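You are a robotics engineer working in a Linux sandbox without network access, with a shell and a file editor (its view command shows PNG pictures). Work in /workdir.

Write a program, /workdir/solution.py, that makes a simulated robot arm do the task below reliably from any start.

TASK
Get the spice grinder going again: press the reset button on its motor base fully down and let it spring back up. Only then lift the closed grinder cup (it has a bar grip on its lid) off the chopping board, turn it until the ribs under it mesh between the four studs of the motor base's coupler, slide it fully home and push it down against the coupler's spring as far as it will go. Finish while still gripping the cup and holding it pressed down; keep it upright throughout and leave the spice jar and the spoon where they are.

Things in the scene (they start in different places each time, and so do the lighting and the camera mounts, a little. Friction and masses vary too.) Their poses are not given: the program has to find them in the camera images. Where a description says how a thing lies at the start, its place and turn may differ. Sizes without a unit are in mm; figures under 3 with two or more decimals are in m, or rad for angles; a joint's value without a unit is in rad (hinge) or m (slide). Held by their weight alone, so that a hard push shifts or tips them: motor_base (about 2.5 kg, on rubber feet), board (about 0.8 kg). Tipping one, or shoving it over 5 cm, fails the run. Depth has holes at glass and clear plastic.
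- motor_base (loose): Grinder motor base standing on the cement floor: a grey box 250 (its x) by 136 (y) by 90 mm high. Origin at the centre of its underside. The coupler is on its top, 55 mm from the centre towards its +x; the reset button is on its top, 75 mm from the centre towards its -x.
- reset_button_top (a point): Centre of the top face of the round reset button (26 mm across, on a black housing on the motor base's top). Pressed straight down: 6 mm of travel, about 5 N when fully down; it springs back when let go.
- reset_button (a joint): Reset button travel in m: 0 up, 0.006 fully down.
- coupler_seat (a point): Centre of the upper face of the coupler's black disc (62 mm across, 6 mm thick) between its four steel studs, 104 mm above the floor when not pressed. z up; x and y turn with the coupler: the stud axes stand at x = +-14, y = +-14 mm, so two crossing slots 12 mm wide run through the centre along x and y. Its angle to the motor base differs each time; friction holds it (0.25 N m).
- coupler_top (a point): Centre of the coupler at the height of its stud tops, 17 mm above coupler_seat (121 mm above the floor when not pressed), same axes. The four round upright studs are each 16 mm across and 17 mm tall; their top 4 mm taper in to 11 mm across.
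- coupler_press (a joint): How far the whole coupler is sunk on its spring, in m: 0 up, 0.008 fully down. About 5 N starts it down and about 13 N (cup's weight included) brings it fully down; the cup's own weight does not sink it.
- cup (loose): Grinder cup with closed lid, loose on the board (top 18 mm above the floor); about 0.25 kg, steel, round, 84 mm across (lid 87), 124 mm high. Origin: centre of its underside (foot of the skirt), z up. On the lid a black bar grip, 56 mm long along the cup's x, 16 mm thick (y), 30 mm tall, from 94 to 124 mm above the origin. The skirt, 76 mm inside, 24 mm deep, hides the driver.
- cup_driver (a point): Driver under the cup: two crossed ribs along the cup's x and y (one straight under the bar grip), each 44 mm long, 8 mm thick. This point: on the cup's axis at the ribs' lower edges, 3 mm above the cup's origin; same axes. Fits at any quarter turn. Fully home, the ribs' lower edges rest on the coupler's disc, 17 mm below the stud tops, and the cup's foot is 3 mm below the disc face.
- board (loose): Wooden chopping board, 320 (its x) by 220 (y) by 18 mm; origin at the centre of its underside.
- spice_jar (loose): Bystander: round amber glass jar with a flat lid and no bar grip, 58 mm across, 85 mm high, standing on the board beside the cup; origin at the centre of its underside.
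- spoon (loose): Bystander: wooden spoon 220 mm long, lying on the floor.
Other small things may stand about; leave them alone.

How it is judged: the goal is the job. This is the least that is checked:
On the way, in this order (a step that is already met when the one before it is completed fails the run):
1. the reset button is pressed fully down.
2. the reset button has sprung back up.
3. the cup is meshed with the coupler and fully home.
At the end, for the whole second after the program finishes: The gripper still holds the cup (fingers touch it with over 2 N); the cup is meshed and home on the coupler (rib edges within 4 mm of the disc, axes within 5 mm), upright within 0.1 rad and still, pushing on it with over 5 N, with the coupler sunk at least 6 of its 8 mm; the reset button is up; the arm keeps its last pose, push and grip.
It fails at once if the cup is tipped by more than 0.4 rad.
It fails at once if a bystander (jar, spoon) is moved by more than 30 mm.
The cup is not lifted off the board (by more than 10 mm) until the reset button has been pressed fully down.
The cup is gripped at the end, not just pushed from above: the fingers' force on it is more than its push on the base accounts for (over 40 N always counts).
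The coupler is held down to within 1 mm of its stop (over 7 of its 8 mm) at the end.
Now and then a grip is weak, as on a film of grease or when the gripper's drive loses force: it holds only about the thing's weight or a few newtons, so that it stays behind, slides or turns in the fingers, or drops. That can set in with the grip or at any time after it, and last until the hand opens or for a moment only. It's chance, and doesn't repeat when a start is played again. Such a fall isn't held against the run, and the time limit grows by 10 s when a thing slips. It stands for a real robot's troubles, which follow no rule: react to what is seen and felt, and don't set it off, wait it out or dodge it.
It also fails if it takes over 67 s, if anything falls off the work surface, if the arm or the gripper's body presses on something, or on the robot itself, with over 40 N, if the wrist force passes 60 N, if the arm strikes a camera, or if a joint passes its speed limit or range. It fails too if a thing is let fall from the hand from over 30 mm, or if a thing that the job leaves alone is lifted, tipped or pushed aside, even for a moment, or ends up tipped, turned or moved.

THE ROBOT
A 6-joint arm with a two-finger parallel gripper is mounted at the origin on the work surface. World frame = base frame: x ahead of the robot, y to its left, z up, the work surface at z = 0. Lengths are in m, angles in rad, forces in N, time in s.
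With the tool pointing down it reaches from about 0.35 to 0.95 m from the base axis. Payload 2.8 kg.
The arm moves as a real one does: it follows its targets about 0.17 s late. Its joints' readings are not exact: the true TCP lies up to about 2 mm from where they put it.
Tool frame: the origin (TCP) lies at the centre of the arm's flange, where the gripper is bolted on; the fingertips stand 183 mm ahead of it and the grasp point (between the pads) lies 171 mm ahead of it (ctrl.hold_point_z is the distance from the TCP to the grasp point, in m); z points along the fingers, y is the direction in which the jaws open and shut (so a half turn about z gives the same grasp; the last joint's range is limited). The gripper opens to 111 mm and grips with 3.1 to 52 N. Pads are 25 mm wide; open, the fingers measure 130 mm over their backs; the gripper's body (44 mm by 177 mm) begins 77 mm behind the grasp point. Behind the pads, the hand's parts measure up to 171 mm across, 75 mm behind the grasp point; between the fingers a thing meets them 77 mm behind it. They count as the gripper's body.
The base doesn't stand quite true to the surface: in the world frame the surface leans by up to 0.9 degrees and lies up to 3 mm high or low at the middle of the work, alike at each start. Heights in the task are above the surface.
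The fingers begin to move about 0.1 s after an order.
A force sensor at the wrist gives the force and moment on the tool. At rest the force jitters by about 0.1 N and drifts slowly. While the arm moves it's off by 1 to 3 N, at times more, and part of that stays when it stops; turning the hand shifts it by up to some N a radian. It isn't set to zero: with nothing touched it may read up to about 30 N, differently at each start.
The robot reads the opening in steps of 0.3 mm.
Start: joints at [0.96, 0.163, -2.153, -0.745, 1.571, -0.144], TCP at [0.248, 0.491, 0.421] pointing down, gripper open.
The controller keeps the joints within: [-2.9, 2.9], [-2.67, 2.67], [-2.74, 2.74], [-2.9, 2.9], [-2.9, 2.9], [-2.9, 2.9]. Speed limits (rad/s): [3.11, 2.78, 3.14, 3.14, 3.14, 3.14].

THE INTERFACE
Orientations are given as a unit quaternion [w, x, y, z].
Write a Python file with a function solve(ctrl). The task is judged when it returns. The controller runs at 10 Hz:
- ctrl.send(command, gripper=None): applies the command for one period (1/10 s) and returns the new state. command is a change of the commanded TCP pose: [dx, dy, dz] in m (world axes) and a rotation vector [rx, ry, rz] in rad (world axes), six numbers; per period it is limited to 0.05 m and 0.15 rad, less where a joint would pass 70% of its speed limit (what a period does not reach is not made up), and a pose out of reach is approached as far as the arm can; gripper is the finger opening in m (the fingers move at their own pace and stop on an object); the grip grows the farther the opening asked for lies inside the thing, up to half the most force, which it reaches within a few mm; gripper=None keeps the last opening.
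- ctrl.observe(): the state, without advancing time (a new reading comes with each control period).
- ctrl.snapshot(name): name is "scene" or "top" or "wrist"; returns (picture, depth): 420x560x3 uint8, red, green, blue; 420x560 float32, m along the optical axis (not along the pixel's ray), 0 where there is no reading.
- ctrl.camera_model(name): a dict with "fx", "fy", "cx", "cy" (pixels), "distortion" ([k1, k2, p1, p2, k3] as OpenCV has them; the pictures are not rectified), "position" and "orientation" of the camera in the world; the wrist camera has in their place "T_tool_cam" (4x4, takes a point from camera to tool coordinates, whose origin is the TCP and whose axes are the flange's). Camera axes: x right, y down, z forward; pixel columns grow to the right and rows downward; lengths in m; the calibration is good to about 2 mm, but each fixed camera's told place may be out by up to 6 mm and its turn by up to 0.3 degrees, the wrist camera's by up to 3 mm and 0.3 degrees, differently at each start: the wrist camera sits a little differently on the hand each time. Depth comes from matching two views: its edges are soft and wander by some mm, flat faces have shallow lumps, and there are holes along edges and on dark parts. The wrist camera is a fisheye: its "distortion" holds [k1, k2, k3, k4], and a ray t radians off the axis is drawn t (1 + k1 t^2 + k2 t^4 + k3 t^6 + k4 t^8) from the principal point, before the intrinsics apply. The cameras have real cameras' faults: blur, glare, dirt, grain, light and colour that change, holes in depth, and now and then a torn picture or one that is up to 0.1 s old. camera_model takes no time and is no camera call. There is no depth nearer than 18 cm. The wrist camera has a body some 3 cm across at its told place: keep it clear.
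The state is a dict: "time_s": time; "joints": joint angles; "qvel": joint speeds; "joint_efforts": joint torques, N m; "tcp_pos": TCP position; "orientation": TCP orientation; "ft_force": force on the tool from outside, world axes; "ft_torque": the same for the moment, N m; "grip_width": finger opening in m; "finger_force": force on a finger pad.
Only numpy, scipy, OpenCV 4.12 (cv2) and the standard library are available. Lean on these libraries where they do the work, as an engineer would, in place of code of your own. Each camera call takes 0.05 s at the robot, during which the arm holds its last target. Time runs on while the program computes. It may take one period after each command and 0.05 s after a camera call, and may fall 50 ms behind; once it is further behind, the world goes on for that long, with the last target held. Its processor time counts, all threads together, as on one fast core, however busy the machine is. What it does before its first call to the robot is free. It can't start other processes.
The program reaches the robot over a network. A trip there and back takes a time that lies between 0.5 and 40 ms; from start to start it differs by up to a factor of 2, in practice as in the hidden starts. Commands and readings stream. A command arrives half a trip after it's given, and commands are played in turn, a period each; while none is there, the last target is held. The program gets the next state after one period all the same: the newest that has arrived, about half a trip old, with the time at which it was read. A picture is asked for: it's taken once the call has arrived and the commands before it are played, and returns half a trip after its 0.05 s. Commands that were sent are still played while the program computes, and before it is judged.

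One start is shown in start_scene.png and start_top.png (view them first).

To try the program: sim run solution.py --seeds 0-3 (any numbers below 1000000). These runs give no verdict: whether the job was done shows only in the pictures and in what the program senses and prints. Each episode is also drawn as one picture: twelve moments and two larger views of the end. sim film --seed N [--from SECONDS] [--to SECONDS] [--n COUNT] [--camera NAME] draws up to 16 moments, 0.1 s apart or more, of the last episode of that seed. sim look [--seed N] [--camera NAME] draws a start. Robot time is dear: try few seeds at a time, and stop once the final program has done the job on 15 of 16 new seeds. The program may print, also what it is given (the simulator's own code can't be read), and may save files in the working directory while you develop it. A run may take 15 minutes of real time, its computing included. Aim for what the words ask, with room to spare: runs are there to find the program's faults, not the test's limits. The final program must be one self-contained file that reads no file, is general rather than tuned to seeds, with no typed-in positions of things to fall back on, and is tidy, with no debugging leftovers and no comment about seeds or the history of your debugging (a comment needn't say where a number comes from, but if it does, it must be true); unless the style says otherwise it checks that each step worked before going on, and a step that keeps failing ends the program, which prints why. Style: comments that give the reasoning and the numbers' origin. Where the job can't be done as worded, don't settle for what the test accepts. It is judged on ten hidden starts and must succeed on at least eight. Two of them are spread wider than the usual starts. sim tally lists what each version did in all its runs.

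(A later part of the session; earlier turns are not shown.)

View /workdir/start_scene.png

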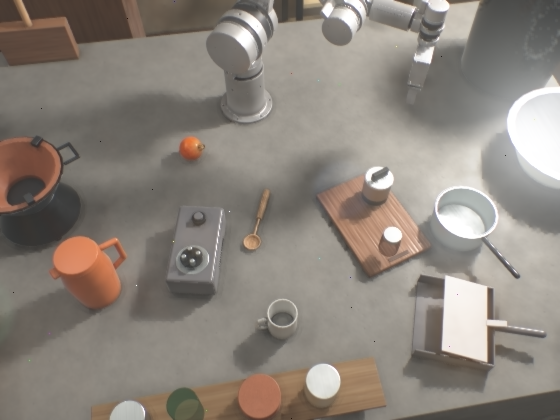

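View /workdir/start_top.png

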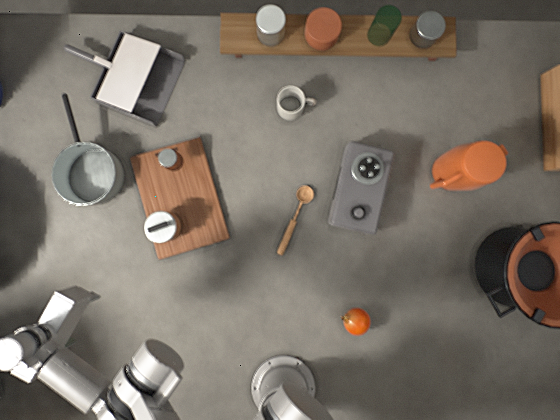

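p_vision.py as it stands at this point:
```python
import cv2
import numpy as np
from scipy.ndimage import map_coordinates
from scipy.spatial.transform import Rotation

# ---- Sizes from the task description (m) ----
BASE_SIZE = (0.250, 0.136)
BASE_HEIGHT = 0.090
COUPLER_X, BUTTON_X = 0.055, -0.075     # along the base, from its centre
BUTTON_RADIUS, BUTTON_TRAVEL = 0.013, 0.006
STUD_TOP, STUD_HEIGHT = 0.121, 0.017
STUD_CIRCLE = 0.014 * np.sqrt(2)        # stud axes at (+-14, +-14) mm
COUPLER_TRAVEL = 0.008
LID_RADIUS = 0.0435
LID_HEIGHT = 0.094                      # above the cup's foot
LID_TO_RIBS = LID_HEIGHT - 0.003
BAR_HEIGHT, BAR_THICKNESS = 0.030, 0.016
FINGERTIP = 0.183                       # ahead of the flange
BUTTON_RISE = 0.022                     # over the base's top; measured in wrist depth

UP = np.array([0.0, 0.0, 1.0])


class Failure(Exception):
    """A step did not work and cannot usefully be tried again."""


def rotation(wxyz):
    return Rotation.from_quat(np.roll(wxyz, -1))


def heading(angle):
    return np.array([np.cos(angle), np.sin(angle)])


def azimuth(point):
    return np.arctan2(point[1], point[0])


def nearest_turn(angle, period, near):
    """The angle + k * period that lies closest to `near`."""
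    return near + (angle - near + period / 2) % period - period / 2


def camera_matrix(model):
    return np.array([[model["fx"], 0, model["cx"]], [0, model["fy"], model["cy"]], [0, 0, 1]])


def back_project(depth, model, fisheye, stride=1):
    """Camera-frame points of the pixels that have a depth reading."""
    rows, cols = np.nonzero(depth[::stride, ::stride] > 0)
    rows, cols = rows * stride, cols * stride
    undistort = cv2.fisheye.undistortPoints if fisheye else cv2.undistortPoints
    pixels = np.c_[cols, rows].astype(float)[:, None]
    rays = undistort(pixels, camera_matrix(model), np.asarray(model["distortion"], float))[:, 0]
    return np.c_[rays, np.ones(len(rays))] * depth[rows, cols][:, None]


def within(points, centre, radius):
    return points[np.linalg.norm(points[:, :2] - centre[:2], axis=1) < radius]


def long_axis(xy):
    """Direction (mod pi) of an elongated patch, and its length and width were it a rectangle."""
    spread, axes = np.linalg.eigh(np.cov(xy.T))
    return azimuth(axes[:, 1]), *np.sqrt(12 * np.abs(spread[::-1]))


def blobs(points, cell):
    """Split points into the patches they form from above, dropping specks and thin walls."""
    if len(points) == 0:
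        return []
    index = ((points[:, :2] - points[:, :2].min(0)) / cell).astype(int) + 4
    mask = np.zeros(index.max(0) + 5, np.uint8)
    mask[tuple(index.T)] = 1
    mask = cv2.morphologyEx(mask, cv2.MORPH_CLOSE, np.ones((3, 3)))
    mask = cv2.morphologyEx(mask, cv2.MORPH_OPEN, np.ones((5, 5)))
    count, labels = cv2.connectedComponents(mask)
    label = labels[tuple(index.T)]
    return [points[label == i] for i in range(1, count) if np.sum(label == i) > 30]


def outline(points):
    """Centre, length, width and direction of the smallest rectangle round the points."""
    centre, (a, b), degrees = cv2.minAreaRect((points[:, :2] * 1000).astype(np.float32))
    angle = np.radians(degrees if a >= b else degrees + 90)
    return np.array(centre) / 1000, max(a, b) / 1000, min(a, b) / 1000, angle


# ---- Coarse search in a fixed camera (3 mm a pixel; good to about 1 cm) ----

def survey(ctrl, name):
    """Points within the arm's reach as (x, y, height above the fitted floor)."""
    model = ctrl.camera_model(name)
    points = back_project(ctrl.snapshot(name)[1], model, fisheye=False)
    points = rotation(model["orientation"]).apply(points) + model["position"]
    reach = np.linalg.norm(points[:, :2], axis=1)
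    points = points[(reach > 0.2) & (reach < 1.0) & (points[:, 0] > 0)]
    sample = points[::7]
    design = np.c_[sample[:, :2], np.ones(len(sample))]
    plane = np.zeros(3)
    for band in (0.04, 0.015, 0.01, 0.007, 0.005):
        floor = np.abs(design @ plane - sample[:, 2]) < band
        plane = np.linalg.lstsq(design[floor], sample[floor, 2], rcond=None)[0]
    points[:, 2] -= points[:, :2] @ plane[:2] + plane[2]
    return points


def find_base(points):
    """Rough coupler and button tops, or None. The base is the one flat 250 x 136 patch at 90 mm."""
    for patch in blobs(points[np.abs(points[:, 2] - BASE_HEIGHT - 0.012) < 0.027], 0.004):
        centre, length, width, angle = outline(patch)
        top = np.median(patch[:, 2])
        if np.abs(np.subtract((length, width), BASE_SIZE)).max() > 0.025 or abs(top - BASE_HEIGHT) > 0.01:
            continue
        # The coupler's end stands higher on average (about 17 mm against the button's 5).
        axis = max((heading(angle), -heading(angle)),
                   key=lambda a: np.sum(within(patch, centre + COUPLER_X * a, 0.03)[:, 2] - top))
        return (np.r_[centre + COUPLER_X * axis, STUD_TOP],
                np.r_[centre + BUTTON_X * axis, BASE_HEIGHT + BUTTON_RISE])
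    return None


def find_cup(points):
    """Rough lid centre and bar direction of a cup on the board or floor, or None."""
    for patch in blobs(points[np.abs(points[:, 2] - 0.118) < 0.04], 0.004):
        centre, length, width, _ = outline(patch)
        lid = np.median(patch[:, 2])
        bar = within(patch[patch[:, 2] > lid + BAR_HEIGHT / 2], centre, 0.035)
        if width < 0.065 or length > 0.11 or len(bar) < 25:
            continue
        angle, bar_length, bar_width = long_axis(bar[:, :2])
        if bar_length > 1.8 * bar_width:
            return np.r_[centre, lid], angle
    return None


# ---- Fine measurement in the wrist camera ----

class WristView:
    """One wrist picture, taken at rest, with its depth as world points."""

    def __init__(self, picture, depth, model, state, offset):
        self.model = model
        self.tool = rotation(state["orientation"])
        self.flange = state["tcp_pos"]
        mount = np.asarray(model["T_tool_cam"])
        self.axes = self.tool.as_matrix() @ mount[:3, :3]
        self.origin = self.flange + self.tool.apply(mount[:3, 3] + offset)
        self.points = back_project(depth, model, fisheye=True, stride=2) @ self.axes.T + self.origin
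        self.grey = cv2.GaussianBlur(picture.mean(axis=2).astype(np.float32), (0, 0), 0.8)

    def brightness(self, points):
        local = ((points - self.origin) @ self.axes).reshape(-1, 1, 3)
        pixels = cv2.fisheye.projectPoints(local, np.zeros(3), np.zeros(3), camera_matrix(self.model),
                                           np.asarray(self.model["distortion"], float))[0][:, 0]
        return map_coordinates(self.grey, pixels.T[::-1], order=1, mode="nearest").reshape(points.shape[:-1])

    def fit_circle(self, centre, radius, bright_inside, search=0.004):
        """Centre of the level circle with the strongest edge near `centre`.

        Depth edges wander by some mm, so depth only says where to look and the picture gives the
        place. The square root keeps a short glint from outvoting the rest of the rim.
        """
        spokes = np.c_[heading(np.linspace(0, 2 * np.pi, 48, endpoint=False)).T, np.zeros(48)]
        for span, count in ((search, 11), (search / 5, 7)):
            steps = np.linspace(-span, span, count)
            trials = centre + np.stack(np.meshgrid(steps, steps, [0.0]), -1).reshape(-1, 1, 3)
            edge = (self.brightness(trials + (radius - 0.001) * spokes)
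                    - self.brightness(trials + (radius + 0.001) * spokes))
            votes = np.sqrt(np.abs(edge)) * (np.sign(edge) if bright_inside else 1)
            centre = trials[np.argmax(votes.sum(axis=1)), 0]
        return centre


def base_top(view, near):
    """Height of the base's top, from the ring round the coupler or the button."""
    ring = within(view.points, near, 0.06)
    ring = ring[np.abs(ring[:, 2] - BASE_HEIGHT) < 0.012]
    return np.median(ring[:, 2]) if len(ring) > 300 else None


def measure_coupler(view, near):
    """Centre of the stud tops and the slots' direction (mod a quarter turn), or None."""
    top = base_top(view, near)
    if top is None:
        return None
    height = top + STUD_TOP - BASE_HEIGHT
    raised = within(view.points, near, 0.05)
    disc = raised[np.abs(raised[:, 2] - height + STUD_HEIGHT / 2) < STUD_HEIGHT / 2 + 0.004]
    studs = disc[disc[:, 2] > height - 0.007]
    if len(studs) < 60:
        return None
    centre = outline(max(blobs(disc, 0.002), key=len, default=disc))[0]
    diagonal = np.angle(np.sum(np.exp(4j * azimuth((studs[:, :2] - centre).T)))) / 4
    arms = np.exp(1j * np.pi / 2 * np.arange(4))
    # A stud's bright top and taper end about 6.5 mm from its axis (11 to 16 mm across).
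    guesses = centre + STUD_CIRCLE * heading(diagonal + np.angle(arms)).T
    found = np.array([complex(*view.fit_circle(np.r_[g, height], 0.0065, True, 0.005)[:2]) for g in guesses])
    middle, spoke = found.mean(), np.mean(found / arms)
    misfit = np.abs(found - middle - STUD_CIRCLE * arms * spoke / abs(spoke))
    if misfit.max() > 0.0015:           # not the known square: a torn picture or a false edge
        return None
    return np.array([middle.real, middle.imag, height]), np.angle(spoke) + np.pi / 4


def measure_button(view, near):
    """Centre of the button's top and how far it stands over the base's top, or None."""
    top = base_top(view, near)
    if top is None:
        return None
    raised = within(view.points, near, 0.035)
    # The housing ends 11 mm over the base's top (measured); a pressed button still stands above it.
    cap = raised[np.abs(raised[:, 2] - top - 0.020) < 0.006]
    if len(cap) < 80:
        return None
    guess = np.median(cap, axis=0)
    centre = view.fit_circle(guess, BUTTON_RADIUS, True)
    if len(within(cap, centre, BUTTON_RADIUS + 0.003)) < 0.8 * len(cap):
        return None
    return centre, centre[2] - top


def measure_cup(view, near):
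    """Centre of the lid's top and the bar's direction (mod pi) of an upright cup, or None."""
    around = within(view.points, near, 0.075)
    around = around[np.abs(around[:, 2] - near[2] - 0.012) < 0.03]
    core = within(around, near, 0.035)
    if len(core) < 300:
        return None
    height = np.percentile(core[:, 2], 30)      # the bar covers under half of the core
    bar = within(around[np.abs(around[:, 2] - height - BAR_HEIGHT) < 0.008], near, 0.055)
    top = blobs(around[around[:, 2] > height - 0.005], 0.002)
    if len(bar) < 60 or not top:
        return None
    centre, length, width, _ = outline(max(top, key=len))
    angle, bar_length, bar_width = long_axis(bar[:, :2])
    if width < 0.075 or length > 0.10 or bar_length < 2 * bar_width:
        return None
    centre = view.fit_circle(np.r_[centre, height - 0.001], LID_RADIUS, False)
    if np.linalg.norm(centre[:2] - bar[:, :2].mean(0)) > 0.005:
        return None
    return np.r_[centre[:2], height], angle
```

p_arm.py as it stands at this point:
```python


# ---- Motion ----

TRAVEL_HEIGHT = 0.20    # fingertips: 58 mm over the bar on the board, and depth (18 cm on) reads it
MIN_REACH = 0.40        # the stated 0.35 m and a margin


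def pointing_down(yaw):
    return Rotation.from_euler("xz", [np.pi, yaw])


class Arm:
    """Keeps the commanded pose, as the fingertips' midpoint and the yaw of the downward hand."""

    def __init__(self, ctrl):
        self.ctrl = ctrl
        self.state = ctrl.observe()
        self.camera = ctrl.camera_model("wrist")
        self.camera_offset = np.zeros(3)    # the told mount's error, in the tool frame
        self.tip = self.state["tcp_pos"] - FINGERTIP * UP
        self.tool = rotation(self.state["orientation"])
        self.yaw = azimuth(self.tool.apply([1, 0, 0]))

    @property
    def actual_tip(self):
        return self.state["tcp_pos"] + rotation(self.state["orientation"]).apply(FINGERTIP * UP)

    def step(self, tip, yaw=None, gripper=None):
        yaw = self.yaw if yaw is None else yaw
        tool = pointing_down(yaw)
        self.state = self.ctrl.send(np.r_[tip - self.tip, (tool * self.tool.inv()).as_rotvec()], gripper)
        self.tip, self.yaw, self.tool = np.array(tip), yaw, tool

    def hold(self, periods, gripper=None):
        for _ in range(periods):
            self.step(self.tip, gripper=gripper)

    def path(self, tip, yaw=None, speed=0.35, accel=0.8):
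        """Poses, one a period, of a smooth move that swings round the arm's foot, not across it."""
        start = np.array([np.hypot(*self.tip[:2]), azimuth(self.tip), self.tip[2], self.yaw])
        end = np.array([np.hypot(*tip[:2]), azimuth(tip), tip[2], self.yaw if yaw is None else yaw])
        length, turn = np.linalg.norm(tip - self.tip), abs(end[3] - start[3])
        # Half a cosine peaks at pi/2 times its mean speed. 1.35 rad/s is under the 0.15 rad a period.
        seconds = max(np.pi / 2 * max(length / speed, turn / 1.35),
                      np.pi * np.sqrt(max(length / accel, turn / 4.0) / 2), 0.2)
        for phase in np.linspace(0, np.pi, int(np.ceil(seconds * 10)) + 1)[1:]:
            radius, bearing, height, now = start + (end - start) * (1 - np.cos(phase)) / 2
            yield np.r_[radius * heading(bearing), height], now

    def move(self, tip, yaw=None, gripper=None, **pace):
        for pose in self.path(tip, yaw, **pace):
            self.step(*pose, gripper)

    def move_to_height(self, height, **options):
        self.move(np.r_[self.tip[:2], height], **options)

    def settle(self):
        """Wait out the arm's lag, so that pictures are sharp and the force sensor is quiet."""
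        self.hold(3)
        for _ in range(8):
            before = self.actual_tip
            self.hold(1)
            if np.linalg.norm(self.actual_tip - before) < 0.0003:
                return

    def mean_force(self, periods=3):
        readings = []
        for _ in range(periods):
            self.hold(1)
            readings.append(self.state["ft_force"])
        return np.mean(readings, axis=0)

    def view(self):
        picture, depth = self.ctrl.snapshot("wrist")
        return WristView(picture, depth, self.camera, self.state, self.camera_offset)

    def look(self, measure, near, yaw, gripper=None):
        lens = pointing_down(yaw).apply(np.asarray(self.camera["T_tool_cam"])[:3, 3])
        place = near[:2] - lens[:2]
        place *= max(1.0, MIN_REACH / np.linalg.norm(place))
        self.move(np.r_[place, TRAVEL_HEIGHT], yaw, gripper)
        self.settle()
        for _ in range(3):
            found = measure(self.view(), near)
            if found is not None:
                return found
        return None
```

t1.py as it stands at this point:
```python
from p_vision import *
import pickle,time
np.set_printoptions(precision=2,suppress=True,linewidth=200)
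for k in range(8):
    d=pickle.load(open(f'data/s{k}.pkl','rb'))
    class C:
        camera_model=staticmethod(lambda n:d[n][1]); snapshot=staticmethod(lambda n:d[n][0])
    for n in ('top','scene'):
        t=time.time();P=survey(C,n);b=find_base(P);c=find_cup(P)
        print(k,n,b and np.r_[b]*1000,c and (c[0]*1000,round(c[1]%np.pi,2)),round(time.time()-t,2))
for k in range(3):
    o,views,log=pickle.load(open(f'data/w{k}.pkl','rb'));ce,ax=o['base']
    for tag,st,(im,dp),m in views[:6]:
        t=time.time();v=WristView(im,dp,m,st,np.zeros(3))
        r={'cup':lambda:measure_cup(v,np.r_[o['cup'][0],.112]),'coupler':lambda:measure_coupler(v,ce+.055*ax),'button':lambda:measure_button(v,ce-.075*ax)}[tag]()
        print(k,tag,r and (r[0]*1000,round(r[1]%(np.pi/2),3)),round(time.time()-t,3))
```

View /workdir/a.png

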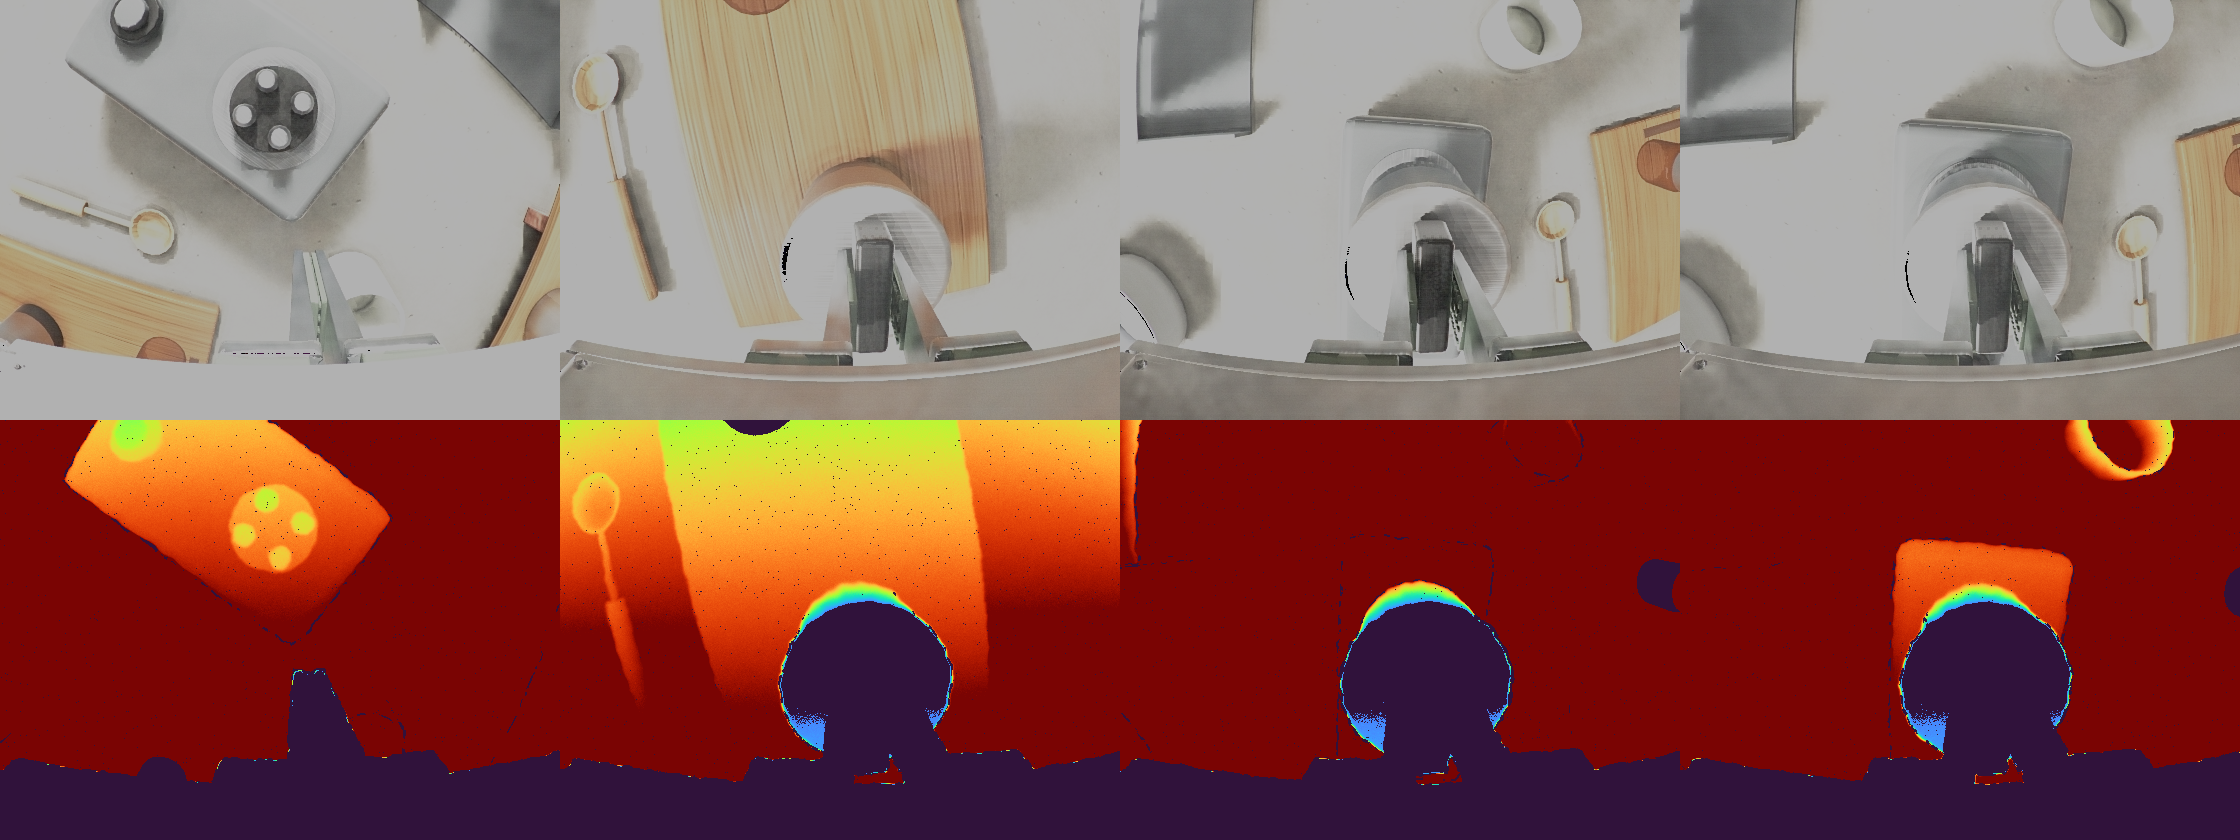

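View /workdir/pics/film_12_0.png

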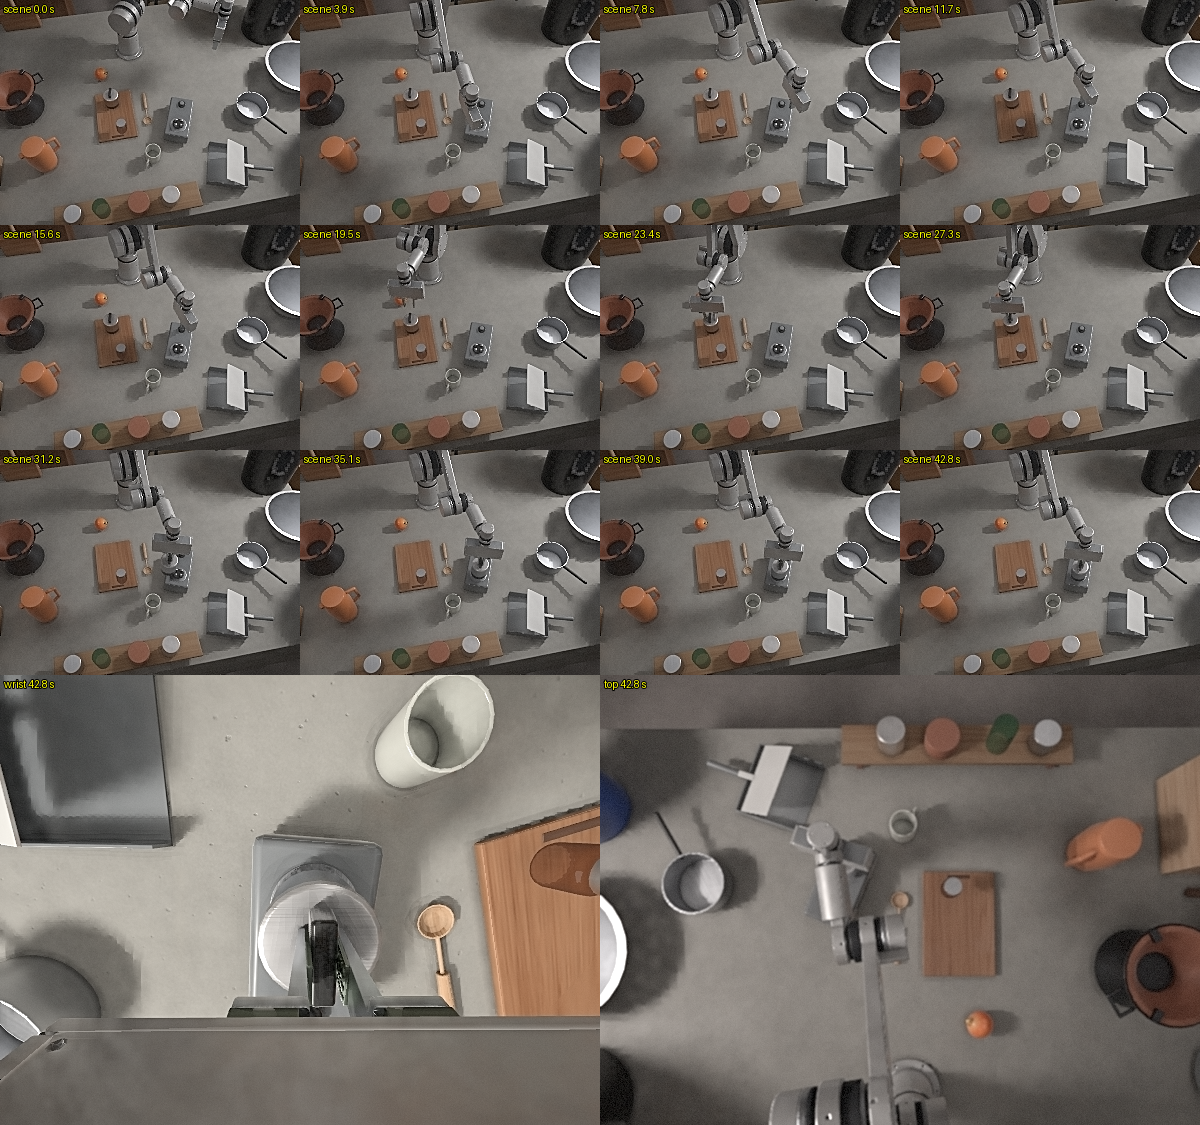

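```bash
cd /workdir; cat > t2.py <<'E'
from p_vision import *
import pickle,sys
np.set_printoptions(precision=2,suppress=True,linewidth=200)
L=pickle.load(open(f'data/r0.pkl','rb'))
for n,i,(im,dp),m in L['snaps'][-4:]:
    v=WristView(im,dp,m,L['states'][i-1],np.zeros(3)); P=v.tool.inv().apply(v.points-v.flange)*1000
    r=np.hypot(P[:,0],P[:,1])
    lid=P[(r<38)&(P[:,0]<0)&(abs(P[:,1])>20)&(P[:,2]<225)]
    print(len(lid),np.percentile(lid[:,2],[10,50,90]),lid.mean(0))
    for z in range(190,280,15):
        w=(r<65)&(P[:,0]>20)&(abs(P[:,1]+7)<20)&(abs(P[:,2]-z-7.5)<7.5)
        print('   ',z,w.sum(),np.percentile(r[w],[10,50,90]) if w.any() else '')
E
python3 t2.py
```

```text
121 [179.96 180.89 181.59] [-19.97 -20.24 180.85]
    190 47 [40.93 41.14 41.56]
    205 96 [40.75 41.03 41.58]
    220 79 [40.72 41.15 41.73]
    235 58 [40.81 41.26 41.65]
    250 50 [40.73 41.24 41.81]
    265 530 [42.61 52.5  62.42]
119 [180.01 180.89 181.68] [-19.93 -21.66 180.89]
    190 46 [40.71 41.02 41.3 ]
    205 99 [40.72 40.94 41.29]
    220 79 [40.78 41.25 41.66]
    235 61 [40.78 41.33 41.68]
    250 45 [40.86 41.13 41.57]
    265 42 [40.56 40.92 41.31]
126 [180.21 180.91 181.63] [-20.04 -22.92 180.84]
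    190 47 [40.83 41.13 41.72]
    205 90 [40.62 40.94 41.56]
    220 81 [40.49 41.06 41.61]
    235 60 [40.65 41.2  41.57]
    250 48 [40.68 41.1  41.48]
    265 15 [39.84 40.74 41.06]
116 [179.87 180.83 181.59] [-20.57 -24.96 180.79]
    190 36 [40.49 40.87 41.4 ]
    205 84 [40.02 40.42 40.92]
    220 66 [39.7  40.25 40.86]
    235 63 [39.62 40.19 40.64]
    250 45 [39.47 40.09 40.48]
    265 492 [40.54 50.04 59.94]
```

```bash
cd /workdir; python3 - <<'E'
s=open('p_vision.py').read()
s='''"""Reset the spice grinder, then seat its cup on the coupler and hold it pressed down.

A fixed camera finds the things roughly and the wrist camera measures each from straight above.
Every contact is made by feel. The ribs have 2 mm of play a side in the slots (4.5 mm with the
studs' taper), less than the camera errors add up to, so two of them are measured away: the wrist
camera's sideways error by viewing the coupler from opposite sides, and its height error by
touching the lid. Units are m, rad, N; "measured" means seen in trial runs.
"""
from typing import NamedTuple

'''+s
s=s.replace('''LID_RADIUS = 0.0435
''','''BOARD_HEIGHT = 0.018
CUP_RADIUS, LID_RADIUS = 0.042, 0.0435
''')
s=s.replace('''def rotation(wxyz)''','''class Slip(Exception):
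    """The cup is not held as it should be; a fresh grip may mend it."""


def rotation(wxyz)''')
a=s.index('def find_cup'); b=s.index('# ---- Fine')
s=s[:a]+'''def find_cup(points, supports=(BOARD_HEIGHT,)):
    """Rough lid centre and bar direction of a cup standing at one of these heights, or None."""
    for support in supports:
        over_lid = points[:, 2] - support - LID_HEIGHT
        for patch in blobs(points[(over_lid > -0.014) & (over_lid < BAR_HEIGHT + 0.015)], 0.004):
            centre, length, width, _ = outline(patch)
            lid = np.median(patch[:, 2])
            bar = within(patch[patch[:, 2] > lid + BAR_HEIGHT / 2], centre, 0.035)
            if width < 0.065 or length > 0.11 or len(bar) < 25:     # the jar: 58 mm and no bar
                continue
            angle, bar_length, bar_width = long_axis(bar[:, :2])
            if bar_length > 1.8 * bar_width:
                return np.r_[centre, lid], angle
    return None


def locate(ctrl, find, what):
    """Ask the fixed cameras in turn: one may be blocked by the arm or give a torn picture."""
    for name in ("top", "scene") * 2:
        found = find(survey(ctrl, name))
        if found is not None:
            return found
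    raise Failure(f"cannot find {what}")


'''+s[b:]
s+='''

def measure_held_cup(view):
    """The gripped cup in the tool frame: lid's z, axis' x at rib level, and tilt; or None.

    The pads fix the cup in y, so it can only slide in x and z and turn about y. Depth reads just
    the far corners of the lid and a strip of the near wall, which give those three.
    """
    x, y, z = view.tool.inv().apply(view.points - view.flange).T
    radius = np.hypot(x, y)
    # Wall: below where the lid is even with the bar nearly slid out, and above the cup's foot.
    wall = (radius < 0.07) & (x > 0.015) & (np.abs(y) < 0.022) & (np.abs(z - FINGERTIP - 0.052) < 0.022)
    lid = (radius < 0.038) & (x < 0) & (np.abs(y) > 0.02) & (z < FINGERTIP + BAR_HEIGHT + 0.005)
    if wall.sum() < 40:
        return None
    axis_x = x[wall] - np.sqrt(CUP_RADIUS ** 2 - y[wall] ** 2)
    tilt, rib_x = np.polyfit(z[wall] - FINGERTIP - LID_TO_RIBS, axis_x, 1)
    # A lid too near to have any depth cannot have left the fingertips.
    lid_z = np.median(z[lid] + tilt * x[lid]) if lid.sum() > 10 else FINGERTIP
    return np.array([lid_z, rib_x, tilt])
'''
open('p_vision.py','w').write(s)

s=open('p_arm.py').read()
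s=s[:s.index('    def mean_force')]
s=s.replace('''TRAVEL_HEIGHT = 0.20    # fingertips: 58 mm over the bar on the board, and depth (18 cm on) reads it
MIN_REACH = 0.40        # the stated 0.35 m and a margin
''','''TRAVEL_HEIGHT = 0.20    # fingertips 58 mm over the bar on the board, the tallest thing on the way
VIEW_DISTANCE = 0.08    # fingertips over a viewed face: keeps even the bar beyond depth's 18 cm
MIN_REACH = 0.40        # the stated 0.35 m and a margin
OPEN = 0.042            # 13 mm clear of the bar on each side, and both tips still land on the lid
SHUT = 0.0
FIRM_GRIP = 18.0        # a pad's force; a sound grip gives 26 N, half the gripper's most
''')
s=s.replace('''        self.tip = self.state''','''        self.holding = False
        self.tip = self.state''')
s=s.replace('''np.array(tip), yaw, tool
''','''np.array(tip), yaw, tool
        if self.holding and self.state["grip_width"] < BAR_THICKNESS / 2:
            self.holding = False
            raise Slip("the cup has left the fingers")
''')
s+='''    def force_at_rest(self):
        """The sensor's zero. It shifts with every move, so it is taken just before each contact."""
        self.settle()
        first = self.state["ft_force"]
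        self.hold(1)
        return (first + self.state["ft_force"]) / 2

    def push(self, zero):
        return self.state["ft_force"][2] - zero[2]

    def descend(self, step, force, lowest, zero, give_way=False):
        """Go down by `step` a period until pushing with `force`; return the (height, push) trace.

        The arm runs some three steps behind and is 7 to 15 N/mm stiff (measured), so steps of
        0.4 mm overshoot by about 10 N on a hard stop. `give_way` yields to sideways forces, which
        lets the studs guide the cup; the dead band lies above the sensor's noise at this speed.
        """
        trace = []
        while self.push(zero) < force and self.tip[2] > lowest:
            side = (self.state["ft_force"] - zero)[:2]
            slide = np.clip(6e-5 * (side - np.clip(side, -1.5, 1.5)), -3e-4, 3e-4) * give_way
            self.step(self.tip + np.r_[slide, -step])
            trace.append((self.actual_tip[2], self.push(zero)))
        for _ in range(3):
            self.hold(1)
            trace.append((self.actual_tip[2], self.push(zero)))
        return np.array(trace)

    def view(self):
        picture, depth = self.ctrl.snapshot("wrist")
        return WristView(picture, depth, self.camera, self.state, self.camera_offset)

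    def move_camera_over(self, point, yaw, height, gripper=None, back=0.0):
        """Put the wrist camera above `point`, or `back` short of it, as far as the reach allows."""
        lens = np.asarray(self.camera["T_tool_cam"])[:3, 3] + [back, 0, 0]
        place = point[:2] - pointing_down(yaw).apply(lens)[:2]
        place *= max(1.0, MIN_REACH / np.linalg.norm(place))
        self.move(np.r_[place, height], yaw, gripper)
        self.settle()

    def look(self, measure, near, yaw, what, gripper=None):
        """Measure a thing from straight above, where a height error does not shift it sideways."""
        height = max(TRAVEL_HEIGHT, near[2] + VIEW_DISTANCE, self.tip[2] * self.holding)
        # A second picture cures a torn one; a shifted camera cures glare and dirt on the lens.
        for shift in (0.0, 0.02, 0.04):
            self.move_camera_over(near, yaw, height, gripper, shift + 0.025 * self.holding)
            for _ in range(2):
                found = measure(self.view(), near)
                if found is not None:
                    return found
        raise Failure(f"the wrist camera cannot make out {what}")
'''
open('p_arm.py','w').write(s)
E
cat > p_task.py <<'E'


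# ---- The job ----

CARRY_HEIGHT = STUD_TOP + LID_HEIGHT + 0.025    # fingertips; the cup's foot 25 mm over the studs
FULL_PRESS = 19.0       # the coupler bottoms at about 13 N; the arm's lag adds some 4 N to this


class Coupler(NamedTuple):
    top: np.ndarray     # centre of the stud tops, as the wrist camera sees it
    slots: float        # their direction, mod a quarter turn

    @property
    def seated_lid(self):
        """Centre of the lid of a cup that is home on the unpressed coupler."""
        return self.top + (LID_TO_RIBS - STUD_HEIGHT) * UP


class Grip(NamedTuple):
    tip: np.ndarray     # where the fingertips met the lid
    yaw: float
    rise: float         # height as felt less height as seen: the wrist camera's height error
    pose: np.ndarray    # the cup in the hand just after closing, from measure_held_cup


def calibrate_on_coupler(arm, near, side):
    """View the coupler from opposite sides, ending on `side` (+1 or -1) of the radial direction.

    The mount's error turns with the hand, so the mean of the two views is the true place and
    half their difference is that error.
    """
    for _ in range(2):
        (first, first_slots), (second, second_slots) = [
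            arm.look(measure_coupler, near, azimuth(near) + turn * side * np.pi / 2, "the coupler", SHUT)
            for turn in (-1, 1)]
        mismatch = nearest_turn(first_slots - second_slots, np.pi / 2, 0.0)
        # 3 mm and 0.3 degrees of mount error part the views by about 10 mm at most.
        if np.linalg.norm(first - second) < 0.013 and abs(mismatch) < 0.08:
            arm.camera_offset = arm.tool.inv().apply((first - second) / 2) * [1, 1, 0]
            return Coupler((first + second) / 2, second_slots + mismatch / 2)
    raise Failure("the two views of the coupler disagree")


def press_reset(arm, near):
    """Press the button to its stop with the shut fingers and see that it comes back up."""
    button, free_rise = arm.look(measure_button, near, arm.yaw, "the reset button", SHUT)
    for _ in range(3):
        arm.move(button + 0.02 * UP)
        arm.move(button + 0.005 * UP)
        zero = arm.force_at_rest()
        # Briskly onto the spring (2.5 N is a third of the way down), then slowly to the stop.
        trace = np.vstack([arm.descend(0.0008, 2.0, button[2] - 0.008, zero),
                           arm.descend(0.0004, 8.0, button[2] - BUTTON_TRAVEL - 0.009, zero)])
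        # Fully down is a soft stretch and then well over the spring's 5 N; a miss is hard at once.
        soft = trace[(trace[:, 1] > 1.0) & (trace[:, 1] < 7.0), 0]
        pressed = arm.push(zero) > 8.0 and len(soft) > 0 and np.ptp(soft) > BUTTON_TRAVEL / 2
        arm.move_to_height(button[2] + 0.03)
        button, rise = arm.look(measure_button, button, arm.yaw, "the reset button")
        if pressed and rise > free_rise - BUTTON_TRAVEL / 3:
            return
        print("the reset button did not " + ("spring back" if pressed else "go fully down"))
    raise Failure("the reset button does not work")


def held_cup(arm):
    for _ in range(3):
        pose = measure_held_cup(arm.view())
        if pose is not None:
            return pose
    raise Slip("the cup is not upright in the hand")


def check_grip(arm, grip):
    """Raise Slip unless the grip is firm and the cup still sits as it was taken."""
    sag, _, tilt = held_cup(arm) - grip.pose
    force = arm.state["finger_force"]
    if force < FIRM_GRIP or sag > 0.002 or abs(tilt) > 0.05:
        raise Slip(f"weak grip: {force:.0f} N, cup slid {sag * 1000:.1f} mm and turned {tilt:.2f} rad")


def take_cup(arm, lid, bar):
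    """Grip the bar with the fingertips down on the lid.

    That puts the most pad on the bar, and the final push then does not depend on friction.
    """
    yaw = nearest_turn(bar, np.pi, arm.yaw)
    arm.move(lid + (BAR_HEIGHT + 0.012) * UP, yaw, OPEN)
    arm.move(lid + 0.005 * UP)
    zero = arm.force_at_rest()
    arm.descend(0.0005, 2.0, lid[2] - 0.009, zero)
    if arm.push(zero) < 2.0:
        raise Slip("the lid is not where it was seen")
    touch = arm.actual_tip
    # Unload the lid, so that the closing fingers centre the cup and do not drag on it.
    arm.step(np.r_[arm.tip[:2], touch[2]])
    arm.hold(2)
    arm.hold(6, SHUT)
    width, force = arm.state["grip_width"], arm.state["finger_force"]
    if abs(width - BAR_THICKNESS) > 0.003 or force < FIRM_GRIP:
        raise Slip(f"bad grip: {width * 1000:.1f} mm wide at {force:.0f} N")
    arm.holding = True
    return Grip(touch, yaw, touch[2] - lid[2], held_cup(arm))


def put_back(arm, grip):
    """Stand a badly held cup where it was taken, rather than letting it fall."""
    if np.linalg.norm(arm.tip[:2] - grip.tip[:2]) > 0.005:
        arm.move(np.r_[grip.tip[:2], arm.tip[2]], grip.yaw)
        arm.settle()
    pose = measure_held_cup(arm.view())
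    sag = BAR_HEIGHT if pose is None else pose[0] - grip.pose[0]
    arm.move_to_height(min(arm.tip[2], grip.tip[2] + sag + 0.008))
    arm.descend(0.0006, 3.0, grip.tip[2] - 0.002, arm.force_at_rest())


def lift(arm, grip):
    """Raise the cup to carrying height, checking the grip first while a fall would be short."""
    try:
        arm.move_to_height(grip.tip[2] + 0.012, speed=0.04)
        arm.settle()
        check_grip(arm, grip)
    except Slip:
        if arm.holding:
            put_back(arm, grip)
        raise
    arm.move_to_height(max(CARRY_HEIGHT, arm.tip[2]))


def mesh(arm, grip, coupler):
    """Turn the ribs to the slots and lower the cup until it is home; return (coupler, force zero).

    A cup that has slid in the fingers on the way is still lowered here, with the slide allowed
    for, as the coupler is the nearest place to stand it.
    """
    for _ in range(3):
        # Any quarter turn fits: take the least turn that keeps the last joint well within range.
        bearing = azimuth(coupler.top)
        yaw = nearest_turn(coupler.slots, np.pi / 2, np.clip(arm.yaw, bearing - 1.2, bearing + 1.2))
        arm.move(np.r_[coupler.top[:2], arm.tip[2]], yaw)
        arm.settle()
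        pose = measure_held_cup(arm.view())
        if pose is None or abs(pose[2] - grip.pose[2]) > 0.12:  # 2 mm of play over the studs' 17 mm
            put_back(arm, grip)
            raise Slip("the cup has turned in the fingers")
        sag, shift, _ = pose - grip.pose
        home = coupler.seated_lid + grip.rise * UP
        arm.move(home + (STUD_HEIGHT + 0.005 + sag) * UP - shift * np.r_[heading(yaw), 0])
        zero = arm.force_at_rest()
        # Whatever the ribs land on rides on the coupler's spring, so this can be brisk.
        # 5 N is more than the cup's weight coming off the hand.
        arm.descend(0.0012, 5.0, home[2] - COUPLER_TRAVEL, zero, give_way=True)
        # On the studs the cup stops 13 to 17 mm high, less the 3 mm or so that the spring gives.
        lid = arm.actual_tip[2] - (held_cup(arm) - grip.pose)[0]
        if lid < home[2] + 0.004:
            return coupler, zero
        print(f"the ribs stopped {(lid - home[2]) * 1000:.0f} mm short of home")
        arm.move_to_height(CARRY_HEIGHT)
        coupler = Coupler(*arm.look(measure_coupler, coupler.top, arm.yaw, "the coupler"))
    put_back(arm, grip)
    release(arm)
    raise Failure("the ribs do not mesh with the studs")


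def press_home(arm, grip, coupler, zero):
    """Push the coupler to its stop and confirm the push, the depth and the grip."""
    stop = coupler.seated_lid[2] + grip.rise - COUPLER_TRAVEL
    try:
        for _ in range(3):      # giving way sideways can relax the push, so top it up
            arm.descend(0.0005, FULL_PRESS, stop - 0.012, zero, give_way=True)
            if arm.push(zero) >= FULL_PRESS:
                break
        check_grip(arm, grip)
    except Slip:
        arm.move_to_height(arm.actual_tip[2] + COUPLER_TRAVEL, speed=0.03)     # let the spring up
        raise
    push, error = arm.push(zero), arm.actual_tip[2] - stop
    if push < FULL_PRESS - 2 or abs(error) > 0.003:
        raise Failure(f"the coupler is not at its stop: {push:.0f} N, {error * 1000:.1f} mm off")
    print(f"done: pressing with {push:.0f} N, {error * 1000:.1f} mm from the expected stop, "
          f"{arm.state['finger_force']:.0f} N on a pad")


def release(arm):
    arm.holding = False
    arm.hold(4, OPEN)
    arm.move_to_height(max(arm.tip[2] + BAR_HEIGHT + 0.015, TRAVEL_HEIGHT))


def find_cup_again(arm):
    """After a slip the cup stands somewhere under the hand: on the board, floor, base or coupler."""
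    def find(points):
        return find_cup(points, (BOARD_HEIGHT, 0.0, BASE_HEIGHT + 0.005, STUD_TOP - 0.008))

    below = arm.actual_tip
    release(arm)
    bearing = azimuth(below)
    arm.move_camera_over(below, np.clip(arm.yaw, bearing - 1.6, bearing + 1.6), max(0.29, arm.tip[2]))
    return find(within(arm.view().points, below, 0.25)) or locate(arm.ctrl, find, "the cup standing upright")


def fit_cup(arm, lid, bar, coupler):
    for attempt in range(4):
        try:
            lid, bar = arm.look(measure_cup, lid, nearest_turn(bar, np.pi, azimuth(lid)), "the cup", OPEN)
            grip = take_cup(arm, lid, bar)
            if np.linalg.norm(lid - coupler.seated_lid) < 0.006:    # a slip has left it meshed
                zero = arm.force_at_rest()
            else:
                lift(arm, grip)
                if attempt > 0:     # a falling cup may have knocked the base or turned the coupler
                    coupler = Coupler(*arm.look(measure_coupler, coupler.top, azimuth(coupler.top), "the coupler"))
                coupler, zero = mesh(arm, grip, coupler)
            press_home(arm, grip, coupler, zero)
            return
        except Slip as slip:
            print(f"{arm.state['time_s']:.1f} s: {slip}")
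            lid, bar = find_cup_again(arm)
    raise Failure("the cup keeps slipping")


def solve(ctrl):
    arm = Arm(ctrl)
    try:
        coupler, button = locate(ctrl, find_base, "the motor base")
        lid, bar = locate(ctrl, find_cup, "the cup")
        # End the coupler's views with the hand already turned towards the bar's direction.
        side = np.copysign(1, nearest_turn(bar - azimuth(lid), np.pi, 0.0))
        coupler = calibrate_on_coupler(arm, coupler, side)
        press_reset(arm, button)
        fit_cup(arm, lid, bar, coupler)
    except Failure as failure:
        print(f"stopped: {failure}")
E
cat > dbg.py <<'E'

def _wrap(name):
    f=globals()[name]
    def g(*a,**k):
        r=f(*a,**k)
        t=LOG['states'][-1]['time_s'] if LOG['states'] else 0
        if name=='measure_held_cup': txt=None if r is None else np.round(r*1000,1)
        elif name=='take_cup': txt=round(r.rise*1000,1)
        elif name=='calibrate_on_coupler': txt=np.round(a[0].camera_offset*1000,1)
        else: txt=r and (np.round(r[0]*1000,1),round(float(r[1]),3))
        LOG.setdefault('txt',[]).append(f'{t:.1f} {name} {txt}')
        if r is None: print(f'{t:.1f} {name} None')
        return r
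    globals()[name]=g
for _n in ('measure_coupler','measure_button','measure_cup','measure_held_cup','take_cup','calibrate_on_coupler'): _wrap(_n)
E
cat > build.sh <<'E'
cat p_vision.py p_arm.py p_task.py > solution.py; cat solution.py rec.py dbg.py > dev.py
E
cat > txt.py <<'E'
import pickle,sys
for n in sys.argv[1:]:
    print('---',n); print('\n'.join(pickle.load(open(f'data/r{n}.pkl','rb'))['txt']))
E
sh build.sh; python3 t1.py | head -16 | cut -c1-150; sim run dev.py --seeds 1-4; python3 txt.py 1 2 3 4
```

```text
0 top [669.53 179.17 121.   549.24 228.45 112.  ] (array([ 423.24, -158.05,  111.71]), np.float64(2.87)) 0.04
0 scene [662.12 179.42 121.   541.18 227.09 112.  ] (array([ 415.02, -161.28,  113.03]), np.float64(2.97)) 0.04
1 top [ 639.07 -130.4   121.    517.71 -177.01  112.  ] (array([595.02, 232.29, 110.77]), np.float64(1.19)) 0.04
1 scene [ 648.29 -140.37  121.    527.29 -187.91  112.  ] (array([604.35, 222.99, 114.16]), np.float64(1.28)) 0.04
2 top [ 587.23 -313.08  121.    457.44 -320.47  112.  ] (array([463.74, 277.02, 112.1 ]), np.float64(1.26)) 0.04
2 scene [ 590.81 -307.13  121.    461.16 -316.55  112.  ] (array([472.03, 277.78, 113.  ]), np.float64(1.41)) 0.03
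3 top [528.29  98.23 121.   405.57 141.12 112.  ] (array([ 585.17, -204.03,  114.7 ]), np.float64(2.96)) 0.04
3 scene [523.86 104.49 121.   400.06 144.16 112.  ] (array([ 578.92, -197.08,  112.05]), np.float64(2.88)) 0.04
4 top [ 520.25 -357.79  121.    393.07 -330.84  112.  ] (array([649.9 , 255.76, 111.69]), np.float64(2.55)) 0.05
4 scene [ 529.62 -363.21  121.    401.55 -340.93  112.  ] (array([652.93, 251.72, 113.27]), np.float64(2.43)) 0.04
5 top [690.94  94.11 121.   569.09 139.41 112.  ] (array([ 441.54, -263.26,  113.42]), np.float64(2.78)) 0.05
5 scene [693.57  97.38 121.   571.08 140.9  112.  ] (array([ 454.01, -261.62,  114.25]), np.float64(2.75)) 0.04
6 top [547.65 271.1  121.   418.23 283.3  112.  ] (array([656.81, -65.58, 112.47]), np.float64(2.59)) 0.04
6 scene [555.76 270.24 121.   426.27 281.76 112.  ] (array([664.21, -63.74, 112.66]), np.float64(2.54)) 0.03
7 top [ 612.37 -210.77  121.    486.01 -180.23  112.  ] (array([565.28, 267.82, 113.65]), np.float64(2.13)) 0.03
7 scene [ 608.24 -205.84  121.    481.66 -176.24  112.  ] (array([569.09, 269.87, 112.13]), np.float64(2.09)) 0.03
seed 1: ran (45.23 s, 0.05 s of it while the program computed)
  peaks (forces smoothed over 0.04 s; joint_speed as a share of its limit): {'wrist_N': 26.78, 'joint_speed': 0.45}
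  printed:
    23.3 s: bad grip: 16.0 mm wide at 5 N
    done: pressing with 24 N, -0.5 mm from the expected stop, 33 N on a pad
    log 4
seed 2: ran (34.25 s, 0.05 s of it while the program computed)
  peaks (forces smoothed over 0.04 s; joint_speed as a share of its limit): {'wrist_N': 26.31, 'joint_speed': 0.46}
  printed:
    done: pressing with 25 N, -0.8 mm from the expected stop, 33 N on a pad
    log 2
seed 3: ran (36.73 s, 0.05 s of it while the program computed)
  peaks (forces smoothed over 0.04 s; joint_speed as a share of its limit): {'wrist_N': 22.95, 'joint_speed': 0.45}
  printed:
    done: pressing with 22 N, -0.6 mm from the expected stop, 30 N on a pad
    log 1
seed 4: ran (34.84 s, 0.05 s of it while the program computed)
  peaks (forces smoothed over 0.04 s; joint_speed as a share of its limit): {'wrist_N': 25.26, 'joint_speed': 0.45}
  printed:
    done: pressing with 23 N, -0.9 mm from the expected stop, 33 N on a pad
    log 3
seed 1 drawn, picture: /workdir/pics/film_16_1.png
seed 2 drawn, picture: /workdir/pics/film_16_2.png
seed 3 drawn, picture: /workdir/pics/film_16_3.png
seed 4 drawn, picture: /workdir/pics/film_16_4.png
4 run
--- 1
4.3 measure_coupler (array([ 586.3, -310.3,  121.3]), 0.296)
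8.5 measure_coupler (array([ 584.9, -308.2,  121.8]), 0.308)
8.5 calibrate_on_coupler [-0.6  1.1  0. ]
10.0 measure_button (array([ 456.4, -318.4,  111.3]), 0.022)
16.4 measure_button (array([ 456.3, -318.2,  111.5]), 0.022)
19.6 measure_cup (array([465.1, 284.9, 112.9]), 1.273)
24.5 measure_held_cup [181.3  -3.2 -14.1]
24.5 take_cup -2.0
25.7 measure_held_cup [181.3  -3.3 -16.7]
29.9 measure_held_cup [181.2  -3.1 -10.6]
33.4 measure_held_cup [181.3  -3.3 -13.4]
35.3 measure_held_cup [181.2  -3.7 -21.7]
--- 2
3.6 measure_coupler (array([521.1, 100.4, 119.9]), 1.541)
7.8 measure_coupler (array([521.6,  97.2, 120.5]), 1.544)
7.8 calibrate_on_coupler [1.6 0.1 0. ]
9.6 measure_button (array([398.1, 140.6, 110.2]), 0.021)
16.2 measure_button (array([398. , 140.7, 110.1]), 0.021)
19.1 measure_cup (array([ 580.9, -204.5,  110.1]), 2.906)
23.5 measure_held_cup [183.   -4.2  -3.3]
23.5 take_cup 0.3
24.7 measure_held_cup [183.   -4.   -0.7]
27.5 measure_held_cup [183.   -4.1  -4.6]
31.1 measure_held_cup [183.   -4.2  -4.7]
32.9 measure_held_cup [183.1  -5.3 -17.8]
--- 3
3.6 measure_coupler (array([695.6,  98.6, 119.8]), 0.334)
7.8 measure_coupler (array([692.8, 100.5, 120.3]), 0.33)
7.8 calibrate_on_coupler [-1.1  1.3  0. ]
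9.6 measure_button (array([571.8, 142. , 110. ]), 0.021)
15.7 measure_button (array([571.9, 141.9, 110.1]), 0.022)
18.7 measure_cup (array([ 446.9, -260.5,  108.1]), 2.943)
23.1 measure_held_cup [184.2   3.1   6.8]
23.1 take_cup 1.5
24.3 measure_held_cup [184.3   3.1   4.8]
27.7 measure_held_cup [184.3   3.4  10.5]
31.2 measure_held_cup [184.2   3.1   4.2]
33.4 measure_held_cup [184.2   2.4   2. ]
--- 4
4.0 measure_coupler (array([ 647.4, -140.5,  120.9]), 0.222)
8.2 measure_coupler (array([ 641.2, -140.9,  121.5]), 0.222)
8.2 calibrate_on_coupler [0.8 3.  0. ]
9.7 measure_button (array([ 522.7, -186.3,  111. ]), 0.021)
16.3 measure_button (array([ 522.7, -186.2,  110.9]), 0.021)
18.6 measure_cup (array([598. , 225.8, 112.6]), 1.281)
27.5 measure_cup (array([585.1, 229.2, 112.5]), 1.277)
32.2 measure_held_cup [181.9  -0.8   3.1]
32.2 take_cup -1.1
33.4 measure_held_cup [182.1  -1.1  -4.3]
36.6 measure_coupler (array([ 644.4, -140. ,  121.3]), 0.223)
38.3 measure_held_cup [182.1  -1.   -3.2]
41.7 measure_held_cup [182.1  -1.2  -6.6]
43.8 measure_held_cup [182.   -2.2 -14. ]
```

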